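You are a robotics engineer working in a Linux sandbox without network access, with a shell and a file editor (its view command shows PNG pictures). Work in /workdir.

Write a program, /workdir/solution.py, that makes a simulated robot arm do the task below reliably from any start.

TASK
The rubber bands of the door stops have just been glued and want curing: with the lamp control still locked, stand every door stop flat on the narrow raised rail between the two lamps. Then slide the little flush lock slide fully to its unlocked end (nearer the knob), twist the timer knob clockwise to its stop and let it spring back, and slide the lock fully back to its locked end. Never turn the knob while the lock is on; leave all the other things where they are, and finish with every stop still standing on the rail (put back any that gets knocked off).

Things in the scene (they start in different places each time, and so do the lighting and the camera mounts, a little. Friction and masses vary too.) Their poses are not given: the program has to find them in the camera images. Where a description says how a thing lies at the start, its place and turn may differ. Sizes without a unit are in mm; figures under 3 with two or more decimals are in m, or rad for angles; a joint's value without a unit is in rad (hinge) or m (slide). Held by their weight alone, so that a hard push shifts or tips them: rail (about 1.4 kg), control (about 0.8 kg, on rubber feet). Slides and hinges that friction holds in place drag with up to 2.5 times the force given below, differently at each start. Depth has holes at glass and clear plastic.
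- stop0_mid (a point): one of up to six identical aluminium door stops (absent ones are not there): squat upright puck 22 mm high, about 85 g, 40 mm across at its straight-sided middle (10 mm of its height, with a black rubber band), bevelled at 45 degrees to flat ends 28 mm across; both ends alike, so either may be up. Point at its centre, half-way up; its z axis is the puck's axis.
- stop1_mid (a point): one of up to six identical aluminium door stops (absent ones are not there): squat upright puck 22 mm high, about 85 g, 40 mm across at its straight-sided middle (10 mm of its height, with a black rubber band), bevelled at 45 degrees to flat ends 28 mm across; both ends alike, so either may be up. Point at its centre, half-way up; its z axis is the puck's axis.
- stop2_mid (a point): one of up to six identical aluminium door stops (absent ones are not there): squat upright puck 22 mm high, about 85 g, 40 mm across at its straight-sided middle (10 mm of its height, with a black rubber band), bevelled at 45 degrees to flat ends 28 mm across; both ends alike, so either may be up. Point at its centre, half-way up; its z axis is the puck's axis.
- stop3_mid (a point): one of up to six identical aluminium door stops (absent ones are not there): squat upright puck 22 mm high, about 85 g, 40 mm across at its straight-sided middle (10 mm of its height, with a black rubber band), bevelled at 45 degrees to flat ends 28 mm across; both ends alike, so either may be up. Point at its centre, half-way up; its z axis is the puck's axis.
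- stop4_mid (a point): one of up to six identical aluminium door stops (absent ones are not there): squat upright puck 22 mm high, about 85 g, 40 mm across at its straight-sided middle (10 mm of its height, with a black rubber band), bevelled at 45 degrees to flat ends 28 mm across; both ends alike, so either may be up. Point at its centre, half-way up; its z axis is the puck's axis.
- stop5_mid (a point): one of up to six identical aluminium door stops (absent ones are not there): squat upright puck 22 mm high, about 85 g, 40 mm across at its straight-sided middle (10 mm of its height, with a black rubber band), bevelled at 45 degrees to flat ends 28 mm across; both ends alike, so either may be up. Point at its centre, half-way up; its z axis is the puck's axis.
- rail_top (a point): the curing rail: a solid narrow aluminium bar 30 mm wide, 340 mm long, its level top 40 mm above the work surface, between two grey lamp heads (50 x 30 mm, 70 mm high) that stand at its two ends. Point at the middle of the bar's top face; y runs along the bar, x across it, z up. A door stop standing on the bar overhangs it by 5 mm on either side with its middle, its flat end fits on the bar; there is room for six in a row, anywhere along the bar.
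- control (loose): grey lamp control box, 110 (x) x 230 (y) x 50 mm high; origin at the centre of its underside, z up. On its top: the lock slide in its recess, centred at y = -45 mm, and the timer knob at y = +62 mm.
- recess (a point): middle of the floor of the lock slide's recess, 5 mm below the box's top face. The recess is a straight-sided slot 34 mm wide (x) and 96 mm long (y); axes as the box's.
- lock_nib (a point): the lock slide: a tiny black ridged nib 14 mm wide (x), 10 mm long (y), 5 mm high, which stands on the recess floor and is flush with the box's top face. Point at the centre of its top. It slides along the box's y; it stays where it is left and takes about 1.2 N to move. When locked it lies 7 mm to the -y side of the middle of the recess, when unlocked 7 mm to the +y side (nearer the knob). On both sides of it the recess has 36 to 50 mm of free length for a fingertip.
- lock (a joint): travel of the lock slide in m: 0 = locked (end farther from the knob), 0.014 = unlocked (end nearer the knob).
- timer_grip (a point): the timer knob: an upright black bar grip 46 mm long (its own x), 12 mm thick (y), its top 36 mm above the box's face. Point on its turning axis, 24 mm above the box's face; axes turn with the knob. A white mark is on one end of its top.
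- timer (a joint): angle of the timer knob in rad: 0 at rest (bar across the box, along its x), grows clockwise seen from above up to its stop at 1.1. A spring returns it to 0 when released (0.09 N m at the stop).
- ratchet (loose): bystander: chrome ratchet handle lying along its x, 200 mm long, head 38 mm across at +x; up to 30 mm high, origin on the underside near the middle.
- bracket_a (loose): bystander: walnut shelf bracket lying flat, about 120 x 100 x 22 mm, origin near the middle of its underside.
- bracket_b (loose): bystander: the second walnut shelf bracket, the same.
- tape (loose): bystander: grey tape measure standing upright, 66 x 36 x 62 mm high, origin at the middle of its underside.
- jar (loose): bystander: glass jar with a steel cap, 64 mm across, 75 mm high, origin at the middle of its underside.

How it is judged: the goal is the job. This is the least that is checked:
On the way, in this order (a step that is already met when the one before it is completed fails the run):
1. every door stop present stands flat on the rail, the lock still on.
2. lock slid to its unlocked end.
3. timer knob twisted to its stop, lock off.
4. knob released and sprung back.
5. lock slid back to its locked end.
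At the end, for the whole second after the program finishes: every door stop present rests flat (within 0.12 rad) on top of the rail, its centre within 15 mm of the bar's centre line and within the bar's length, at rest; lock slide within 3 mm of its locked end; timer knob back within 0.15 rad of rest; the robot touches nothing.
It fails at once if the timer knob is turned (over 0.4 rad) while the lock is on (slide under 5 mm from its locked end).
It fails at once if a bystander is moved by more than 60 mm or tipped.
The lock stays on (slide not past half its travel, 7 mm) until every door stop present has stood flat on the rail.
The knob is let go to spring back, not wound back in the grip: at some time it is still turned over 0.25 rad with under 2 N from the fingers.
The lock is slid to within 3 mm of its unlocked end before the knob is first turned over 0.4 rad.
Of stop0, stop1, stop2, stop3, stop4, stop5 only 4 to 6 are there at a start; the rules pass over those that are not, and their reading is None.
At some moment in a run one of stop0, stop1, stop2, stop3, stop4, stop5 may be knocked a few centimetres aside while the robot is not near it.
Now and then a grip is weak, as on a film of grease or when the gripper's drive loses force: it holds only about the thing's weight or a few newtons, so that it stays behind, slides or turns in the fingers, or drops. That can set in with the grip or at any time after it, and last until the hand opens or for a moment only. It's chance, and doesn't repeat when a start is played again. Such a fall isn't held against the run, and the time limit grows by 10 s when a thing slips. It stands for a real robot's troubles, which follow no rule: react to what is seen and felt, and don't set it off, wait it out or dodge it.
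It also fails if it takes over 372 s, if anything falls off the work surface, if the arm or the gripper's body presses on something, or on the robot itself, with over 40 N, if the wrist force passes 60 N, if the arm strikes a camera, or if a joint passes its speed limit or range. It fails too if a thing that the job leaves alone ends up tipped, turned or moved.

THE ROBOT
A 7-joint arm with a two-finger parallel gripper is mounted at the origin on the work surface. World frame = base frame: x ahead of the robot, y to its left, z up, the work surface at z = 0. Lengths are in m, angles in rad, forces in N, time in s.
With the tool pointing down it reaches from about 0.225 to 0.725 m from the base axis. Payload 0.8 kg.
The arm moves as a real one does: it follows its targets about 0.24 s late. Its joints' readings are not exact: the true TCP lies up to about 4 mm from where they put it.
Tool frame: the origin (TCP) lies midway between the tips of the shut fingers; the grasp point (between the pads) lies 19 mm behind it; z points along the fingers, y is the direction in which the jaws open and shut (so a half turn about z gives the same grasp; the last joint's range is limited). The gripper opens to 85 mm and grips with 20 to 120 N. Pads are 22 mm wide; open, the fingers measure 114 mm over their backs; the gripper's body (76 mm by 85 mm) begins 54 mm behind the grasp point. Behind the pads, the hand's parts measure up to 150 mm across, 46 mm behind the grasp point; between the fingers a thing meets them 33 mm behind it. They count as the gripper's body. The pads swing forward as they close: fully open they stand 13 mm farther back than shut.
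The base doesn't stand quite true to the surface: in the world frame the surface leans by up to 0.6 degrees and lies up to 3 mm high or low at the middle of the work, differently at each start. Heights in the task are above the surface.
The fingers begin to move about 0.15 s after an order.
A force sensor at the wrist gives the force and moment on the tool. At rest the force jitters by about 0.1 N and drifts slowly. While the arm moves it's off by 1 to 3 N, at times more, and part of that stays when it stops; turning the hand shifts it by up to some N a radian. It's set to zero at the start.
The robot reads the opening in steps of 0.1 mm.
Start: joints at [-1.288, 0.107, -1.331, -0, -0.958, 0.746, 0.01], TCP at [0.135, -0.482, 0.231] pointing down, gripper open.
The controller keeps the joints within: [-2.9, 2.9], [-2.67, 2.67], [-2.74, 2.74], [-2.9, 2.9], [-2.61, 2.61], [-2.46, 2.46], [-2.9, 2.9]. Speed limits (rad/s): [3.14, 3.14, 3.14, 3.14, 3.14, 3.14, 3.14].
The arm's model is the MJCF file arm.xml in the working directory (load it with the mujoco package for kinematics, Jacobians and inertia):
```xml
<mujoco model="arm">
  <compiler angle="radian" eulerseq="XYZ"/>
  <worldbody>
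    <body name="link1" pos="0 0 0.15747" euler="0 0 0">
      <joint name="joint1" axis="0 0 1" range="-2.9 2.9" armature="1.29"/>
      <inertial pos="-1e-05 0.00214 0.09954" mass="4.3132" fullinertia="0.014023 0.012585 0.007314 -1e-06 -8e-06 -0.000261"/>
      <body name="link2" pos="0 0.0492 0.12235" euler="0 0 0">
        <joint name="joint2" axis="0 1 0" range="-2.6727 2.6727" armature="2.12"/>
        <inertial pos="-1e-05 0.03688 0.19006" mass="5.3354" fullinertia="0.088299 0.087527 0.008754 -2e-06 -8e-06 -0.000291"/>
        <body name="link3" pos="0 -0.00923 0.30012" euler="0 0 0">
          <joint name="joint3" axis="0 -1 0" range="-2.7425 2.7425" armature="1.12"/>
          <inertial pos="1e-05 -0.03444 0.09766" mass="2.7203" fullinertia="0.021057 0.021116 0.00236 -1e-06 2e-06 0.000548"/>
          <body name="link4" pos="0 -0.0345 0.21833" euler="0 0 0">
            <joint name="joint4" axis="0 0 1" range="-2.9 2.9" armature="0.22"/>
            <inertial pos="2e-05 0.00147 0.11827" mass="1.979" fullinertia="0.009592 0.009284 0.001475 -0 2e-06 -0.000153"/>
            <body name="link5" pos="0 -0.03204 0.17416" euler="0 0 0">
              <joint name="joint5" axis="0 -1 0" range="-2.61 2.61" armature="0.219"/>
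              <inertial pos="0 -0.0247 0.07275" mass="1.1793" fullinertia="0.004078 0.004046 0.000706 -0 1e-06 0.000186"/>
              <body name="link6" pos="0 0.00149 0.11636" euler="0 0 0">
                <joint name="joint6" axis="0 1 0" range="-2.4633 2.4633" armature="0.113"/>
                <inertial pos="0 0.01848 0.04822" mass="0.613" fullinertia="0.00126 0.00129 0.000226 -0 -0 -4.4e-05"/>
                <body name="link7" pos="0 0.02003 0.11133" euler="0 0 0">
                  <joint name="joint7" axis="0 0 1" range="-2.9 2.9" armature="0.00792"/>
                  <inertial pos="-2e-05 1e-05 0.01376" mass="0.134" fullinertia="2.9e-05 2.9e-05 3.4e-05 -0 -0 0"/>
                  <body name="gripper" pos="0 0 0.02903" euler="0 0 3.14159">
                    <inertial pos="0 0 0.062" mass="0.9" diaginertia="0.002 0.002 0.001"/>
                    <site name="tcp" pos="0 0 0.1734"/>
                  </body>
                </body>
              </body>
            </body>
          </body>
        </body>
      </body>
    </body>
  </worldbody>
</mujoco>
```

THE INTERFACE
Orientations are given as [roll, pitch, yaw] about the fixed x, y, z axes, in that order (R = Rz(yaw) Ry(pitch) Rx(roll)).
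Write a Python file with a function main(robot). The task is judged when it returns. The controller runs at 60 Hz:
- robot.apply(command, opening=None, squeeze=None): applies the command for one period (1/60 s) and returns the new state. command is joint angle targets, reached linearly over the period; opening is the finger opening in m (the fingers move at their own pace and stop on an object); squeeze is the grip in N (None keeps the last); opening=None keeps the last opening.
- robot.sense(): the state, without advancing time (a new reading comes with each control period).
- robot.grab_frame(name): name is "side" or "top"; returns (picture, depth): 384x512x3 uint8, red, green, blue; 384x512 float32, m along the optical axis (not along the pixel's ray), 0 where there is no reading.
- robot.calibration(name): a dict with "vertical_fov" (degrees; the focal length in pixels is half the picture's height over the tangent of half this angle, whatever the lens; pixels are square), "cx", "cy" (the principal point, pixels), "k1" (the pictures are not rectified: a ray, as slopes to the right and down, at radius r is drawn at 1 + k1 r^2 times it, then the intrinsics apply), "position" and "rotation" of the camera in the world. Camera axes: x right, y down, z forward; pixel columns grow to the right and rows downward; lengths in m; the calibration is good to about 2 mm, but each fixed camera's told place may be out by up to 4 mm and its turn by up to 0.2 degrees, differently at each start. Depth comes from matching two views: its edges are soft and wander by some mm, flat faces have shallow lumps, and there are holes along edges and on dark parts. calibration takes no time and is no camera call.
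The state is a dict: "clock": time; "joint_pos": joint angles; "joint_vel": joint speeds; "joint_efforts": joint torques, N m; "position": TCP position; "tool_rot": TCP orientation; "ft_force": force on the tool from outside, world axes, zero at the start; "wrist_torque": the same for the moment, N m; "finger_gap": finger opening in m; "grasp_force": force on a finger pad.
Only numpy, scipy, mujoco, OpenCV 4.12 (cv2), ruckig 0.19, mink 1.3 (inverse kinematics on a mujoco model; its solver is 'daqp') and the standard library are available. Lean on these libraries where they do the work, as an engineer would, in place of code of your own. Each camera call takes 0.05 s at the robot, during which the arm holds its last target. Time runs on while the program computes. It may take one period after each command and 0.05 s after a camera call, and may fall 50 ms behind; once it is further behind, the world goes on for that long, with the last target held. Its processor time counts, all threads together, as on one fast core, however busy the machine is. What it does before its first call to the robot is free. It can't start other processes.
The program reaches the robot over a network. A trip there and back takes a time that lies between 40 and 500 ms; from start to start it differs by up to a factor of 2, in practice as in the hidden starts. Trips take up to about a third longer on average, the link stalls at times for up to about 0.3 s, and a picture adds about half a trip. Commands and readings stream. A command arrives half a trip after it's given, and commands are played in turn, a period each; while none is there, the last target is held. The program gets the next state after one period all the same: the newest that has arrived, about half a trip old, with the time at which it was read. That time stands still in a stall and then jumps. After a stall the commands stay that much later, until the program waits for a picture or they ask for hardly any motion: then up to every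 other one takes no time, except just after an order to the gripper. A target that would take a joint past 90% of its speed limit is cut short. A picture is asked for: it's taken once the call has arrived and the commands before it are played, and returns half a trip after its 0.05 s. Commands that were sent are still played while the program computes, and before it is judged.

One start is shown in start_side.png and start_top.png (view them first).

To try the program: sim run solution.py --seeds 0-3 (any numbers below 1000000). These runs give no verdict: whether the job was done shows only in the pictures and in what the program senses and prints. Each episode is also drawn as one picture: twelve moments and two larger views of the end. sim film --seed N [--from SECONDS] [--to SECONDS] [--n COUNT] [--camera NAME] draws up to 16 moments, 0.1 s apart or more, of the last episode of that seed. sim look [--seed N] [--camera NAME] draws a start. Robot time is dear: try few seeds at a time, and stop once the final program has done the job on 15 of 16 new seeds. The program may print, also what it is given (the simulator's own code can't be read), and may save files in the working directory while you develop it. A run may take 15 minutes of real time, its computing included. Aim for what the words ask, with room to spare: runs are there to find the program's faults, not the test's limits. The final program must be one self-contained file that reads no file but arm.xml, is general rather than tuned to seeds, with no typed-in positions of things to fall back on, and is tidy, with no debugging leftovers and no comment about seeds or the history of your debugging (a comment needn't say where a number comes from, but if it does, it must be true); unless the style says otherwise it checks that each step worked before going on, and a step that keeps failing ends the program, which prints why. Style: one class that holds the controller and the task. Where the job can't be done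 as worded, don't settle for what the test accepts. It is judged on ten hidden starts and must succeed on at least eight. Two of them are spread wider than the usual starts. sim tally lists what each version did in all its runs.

View /workdir/start_side.png

View /workdir/start_top.png

```bash
cd /workdir; ls -la; sim --help; sim run --help; nproc; python -V; cat arm.xml | head -5
```

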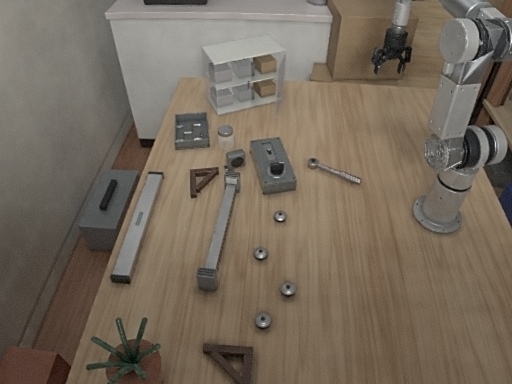

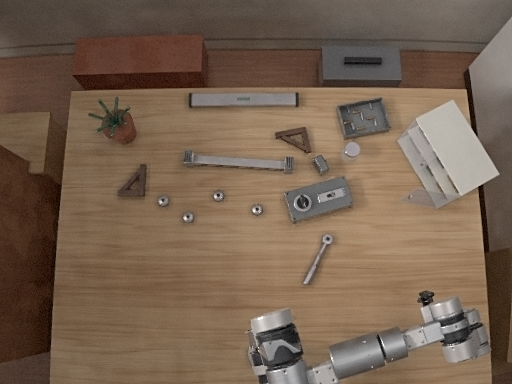

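```text
total 548
drwxr-xr-x  3 agent agent   4096 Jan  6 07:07 .
drwxr-xr-x 23 root  root    4096 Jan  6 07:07 ..
-rw-r--r--  1 agent agent   2409 Jan  1  1970 arm.xml
drwxr-xr-x  2 agent agent   4096 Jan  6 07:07 pics
-rw-r--r--  1 agent agent 264463 Jan  1  1970 start_side.png
-rw-r--r--  1 agent agent 274465 Jan  1  1970 start_top.png
usage: sim [-h] {run,look,film,tally} ...

positional arguments:
  {run,look,film,tally}

options:
  -h, --help            show this help message and exit
usage: sim run [-h] [--seeds SEEDS] [--film] program

positional arguments:
  program

options:
  -h, --help     show this help message and exit
  --seeds SEEDS
  --film
4
Python 3.13.15
<mujoco model="arm">
  <compiler angle="radian" eulerseq="XYZ"/>
  <worldbody>
    <body name="link1" pos="0 0 0.15747" euler="0 0 0">
      <joint name="joint1" axis="0 0 1" range="-2.9 2.9" armature="1.29"/>
```

```bash
cd /workdir; mkdir -p data; cat > cap.py <<'E'
import numpy as np, pickle, time, os
def main(robot):
    s=robot.sense(); print(s)
    d={'cal':{n:robot.calibration(n) for n in('side','top')},'side':[],'top':[]}
    print(d['cal'])
    for i in range(6):
        for n in('side','top'):
            d[n].append(robot.grab_frame(n))
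        print(robot.sense()['clock'])
    k=len(os.listdir('data'))
    pickle.dump(d,open('data/c%d_%d.pkl'%(k,os.getpid()),'wb'))
E
time sim run cap.py --seeds 0; ls data pics; sim look --help; sim film --help
```

```text
seed 0: ran (4.87 s)
  peaks (forces smoothed over 0.04 s; joint_speed as a share of its limit): {'wrist_N': 0.64, 'joint_speed': 0.01}
  printed:
    {'clock': 0.0, 'joint_pos': array([-1.28792749e+00,  1.15616053e-01, -1.34217924e+00,  1.23928052e-03,
           -9.60901456e-01,  7.46097424e-01,  1.01081724e-02]), 'joint_vel': array([ 2.45413345e-03, -1.98801963e-02,  1.87350248e-02, -7.77876380e-04,
            8.02088176e-03, -1.99398370e-03,  5.40559153e-05]), 'joint_efforts': array([-5.82670651e-02, -2.49789186e+01,  2.13716798e+01, -7.77756231e-01,
            1.76230400e+00,  9.07695988e-02,  5.73571660e-03]), 'position': array([ 0.13360168, -0.47593407,  0.22124806]), 'tool_rot': array([-3.14059557,  0.02321268, -1.29787007]), 'ft_force': array([0., 0., 0.]), 'wrist_torque': array([-0.00139303, -0.00090106, -0.00209534]), 'grasp_force': 0.0, 'finger_gap': 0.08537600000000001}
    {'side': {'vertical_fov': 53.03509026287688, 'cx': 254.32899378424003, 'cy': 192.42840263687137, 'k1': -0.1194106454986701, 'position': array([0.54529658, 0.81863103, 0.89732469]), 'rotation': array([-2.3748814 , -0.0137141 , -3.07641636])}, 'top': {'vertical_fov': 44.30859885881549, 'cx': 264.4542429489971, 'cy': 188.41647561557932, 'k1': -0.1426724944377517, 'position': array([0.21043808, 0.0204168 , 1.69455611]), 'rotation': array([-2.91531694,  0.00769288, -1.58829707])}}
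    0.5083
    1.1
    1.7
    2.2833
    2.8917
    3.4917
1 run
data:
c0_887.pkl

pics:
usage: sim look [-h] [--seed SEED] [--camera CAMERA]

options:
  -h, --help       show this help message and exit
  --seed SEED
  --camera CAMERA
usage: sim film [-h] [--seed SEED] [--from START] [--to STOP] [--n N]
                [--camera CAMERA]

options:
  -h, --help       show this help message and exit
  --seed SEED
  --from START
  --to STOP
  --n N
  --camera CAMERA

real	0m10.993s
user	0m0.036s
sys	0m0.012s
```

```bash
cd /workdir; cat > v.py <<'E'
import numpy as np, pickle, cv2, sys
from scipy.spatial.transform import Rotation as Ro
def rays(c):
    f=192/np.tan(np.radians(c['vertical_fov'])/2)
    u,v=np.meshgrid(np.arange(512.),np.arange(384.))
    xd=(u-c['cx'])/f; yd=(v-c['cy'])/f
    x,y=xd.copy(),yd.copy()
    for _ in range(15):
        k=1+c['k1']*(x*x+y*y); x=xd/k;y=yd/k
    return np.stack([x,y,np.ones_like(x)],-1)@Ro.from_euler('xyz',c['rotation']).as_matrix().T
def proj(c,P):
    f=192/np.tan(np.radians(c['vertical_fov'])/2)
    p=(P-c['position'])@Ro.from_euler('xyz',c['rotation']).as_matrix()
    x=p[...,0]/p[...,2];y=p[...,1]/p[...,2];k=1+c['k1']*(x*x+y*y)
    return c['cx']+f*x*k,c['cy']+f*y*k
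if __name__=='__main__':
  d=pickle.load(open(sys.argv[1],'rb'))
  for n in('top','side'):
    c=d['cal'][n]
    D=np.array([f[1] for f in d[n]]); I=np.array([f[0] for f in d[n]]).astype(float)
    print(n,'img noise',I.std(0).mean(),'depth noise',np.median(D.std(0)),(D==0).mean())
    Dm=np.where(D>0,D,np.nan); Dm=np.nanmean(Dm,0)
    outs=[]
    for dd in (np.where(D[0]>0,D[0],np.nan),Dm):
        P=c['position']+rays(c)*dd[...,None]
        z=P[...,2]
        col=cv2.applyColorMap(np.clip(np.nan_to_num((z+.01)/.09*255),0,255).astype(np.uint8),cv2.COLORMAP_TURBO); col[np.isnan(z)]=0
        outs.append(col)
    im=I.mean(0)[...,::-1].astype(np.uint8)
    sl=(slice(110,290),slice(110,390)) if n=='top' else (slice(120,350),slice(150,380))
    ims=[cv2.resize(a[sl],None,fx=3.4,fy=3.4,interpolation=cv2.INTER_CUBIC if i<2 else cv2.INTER_NEAREST) for i,a in enumerate([d[n][0][0][...,::-1],im]+outs)]
    cv2.imwrite(f'pics/v_{n}.png',np.vstack([np.hstack(ims[:2]),np.hstack(ims[2:])]))
E
python v.py data/c0*.pkl
```

View /workdir/pics/v_top.png

View /workdir/pics/v_side.png

```text
top img noise 1.930967932322256 depth noise 0.0050169257 0.075653076171875
side img noise 1.7203175415905525 depth noise 0.0032382668 0.06735314263237847
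/workdir/v.py:22: RuntimeWarning: Mean of empty slice
  Dm=np.where(D>0,D,np.nan); Dm=np.nanmean(Dm,0)
```

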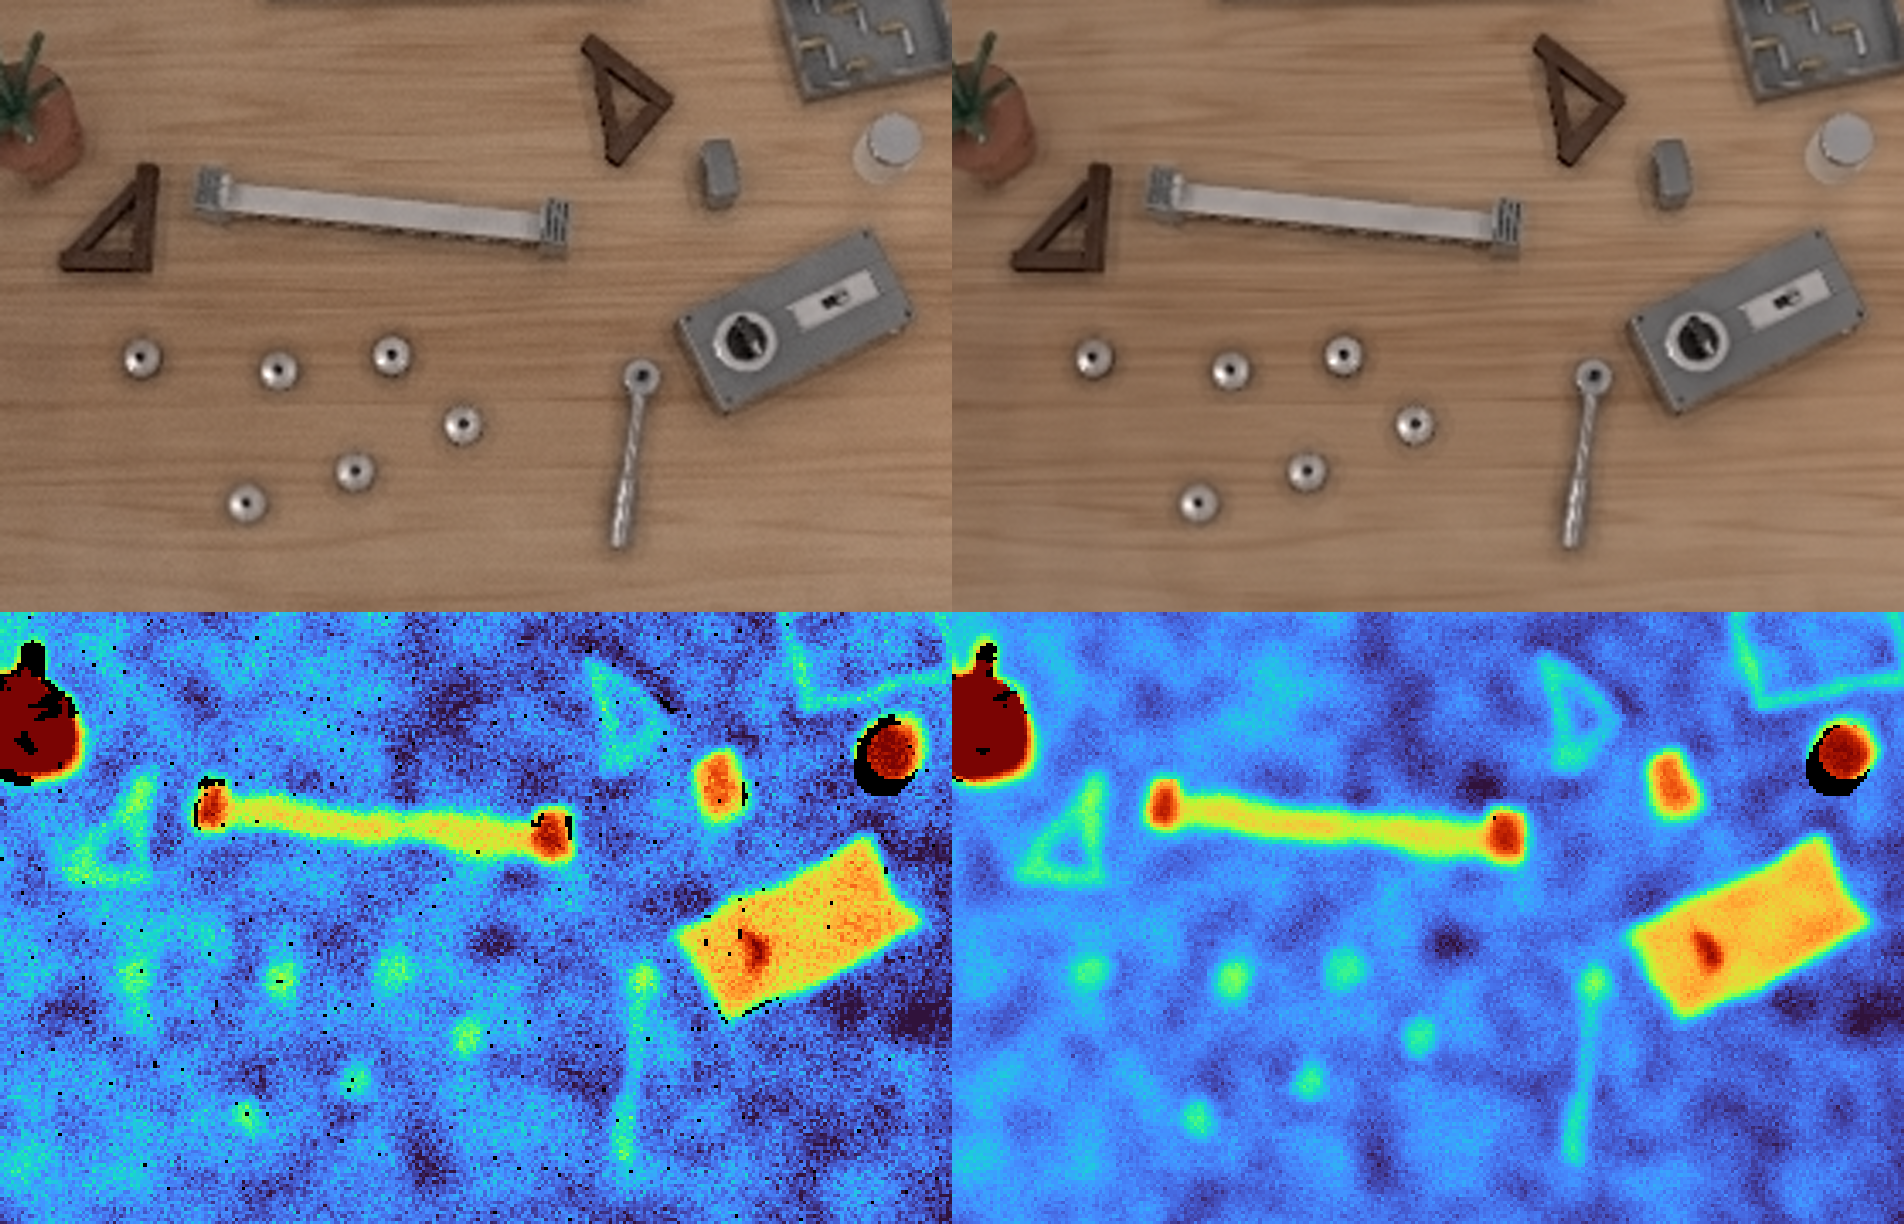

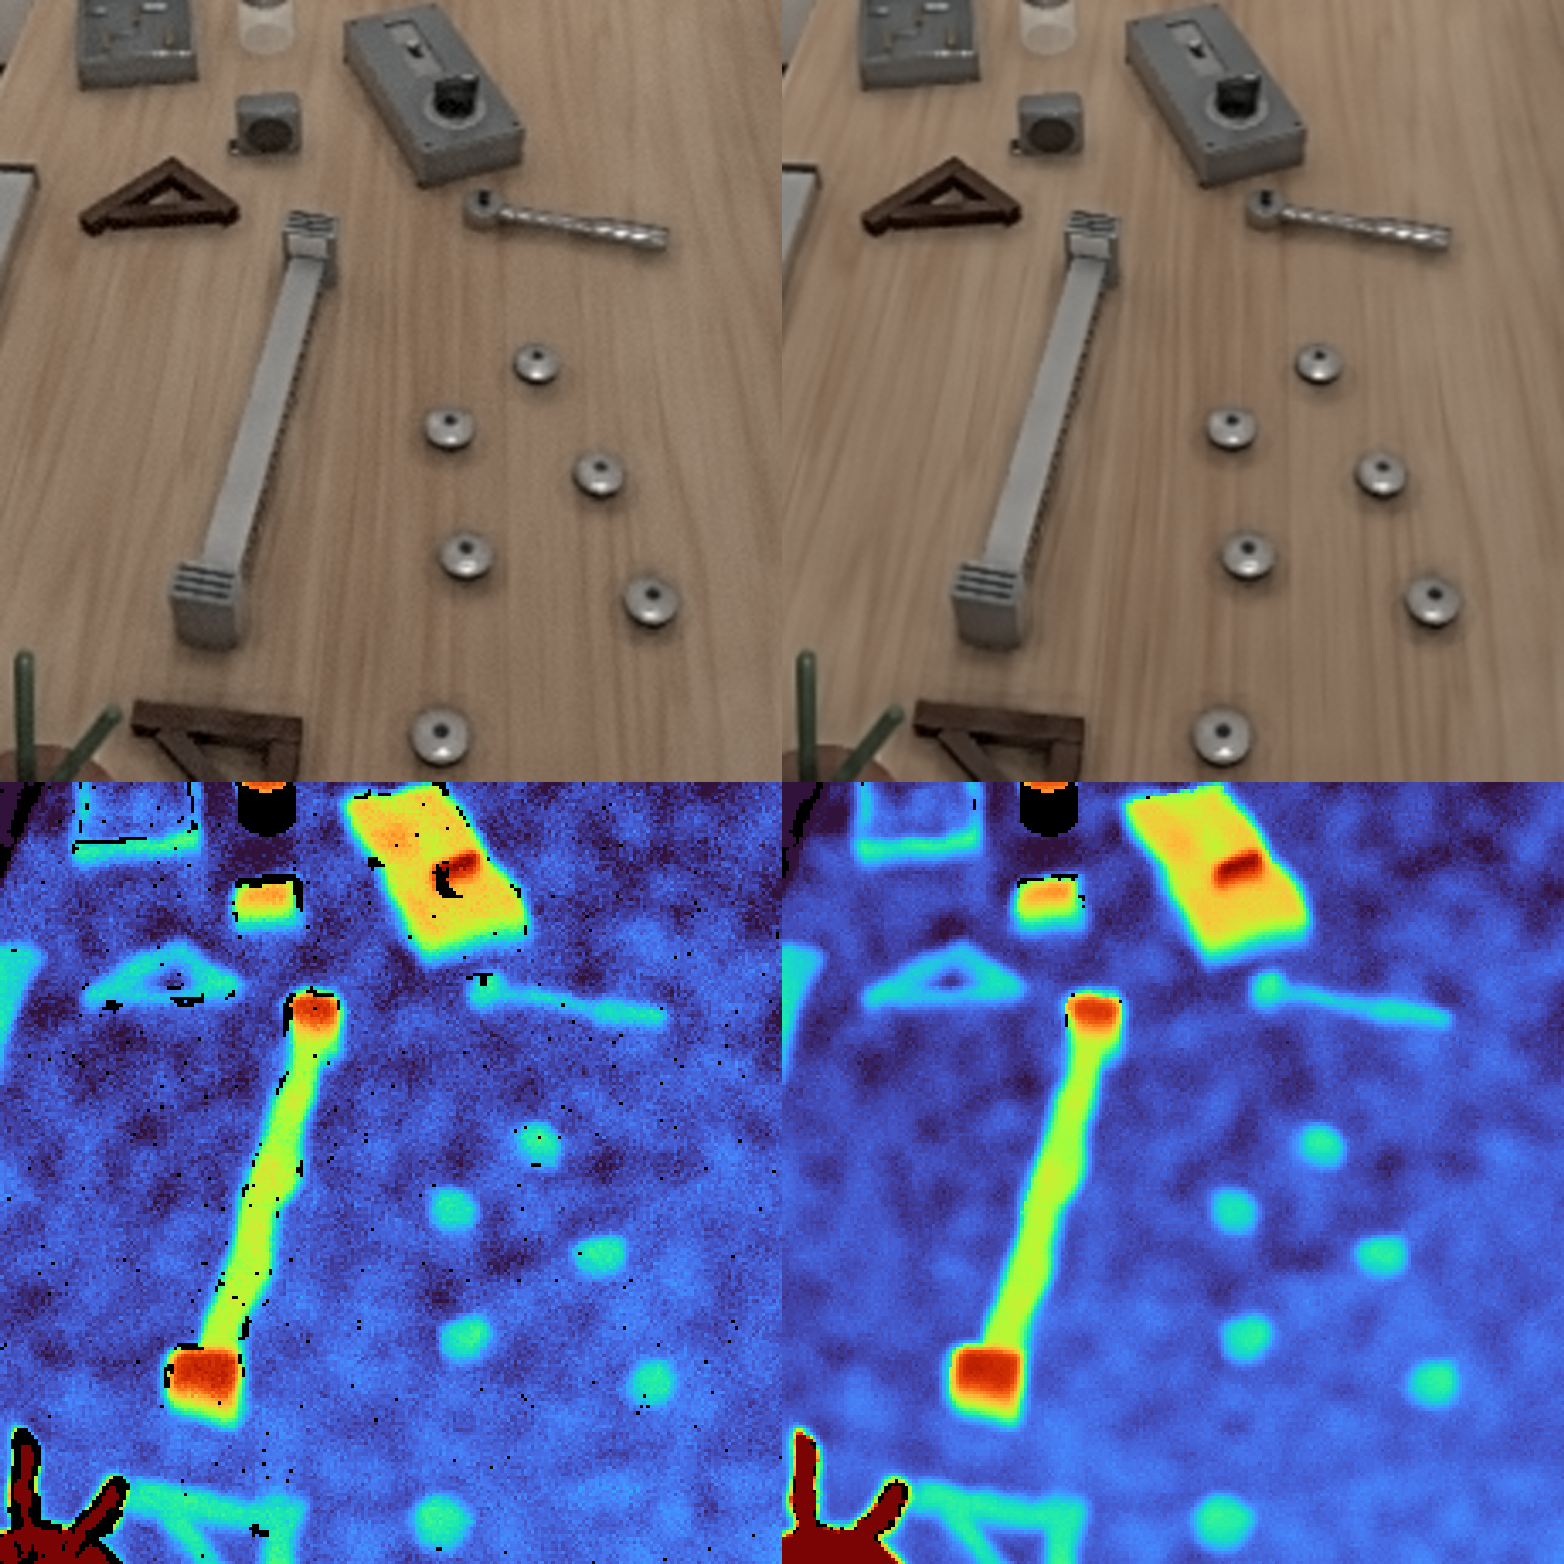

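```bash
cd /workdir; for s in 1 2 3 4 5 6 7 8 9 10 11 12; do sim look --seed $s; done 2>&1 | tail -30; ls pics
```

```text
picture: /workdir/pics/look_1.png
picture: /workdir/pics/look_2.png
picture: /workdir/pics/look_3.png
picture: /workdir/pics/look_4.png
picture: /workdir/pics/look_5.png
picture: /workdir/pics/look_6.png
picture: /workdir/pics/look_7.png
picture: /workdir/pics/look_8.png
picture: /workdir/pics/look_9.png
picture: /workdir/pics/look_10.png
picture: /workdir/pics/look_11.png
picture: /workdir/pics/look_12.png
look_1.png
look_10.png
look_11.png
look_12.png
look_2.png
look_3.png
look_4.png
look_5.png
look_6.png
look_7.png
look_8.png
look_9.png
v_side.png
v_top.png
```

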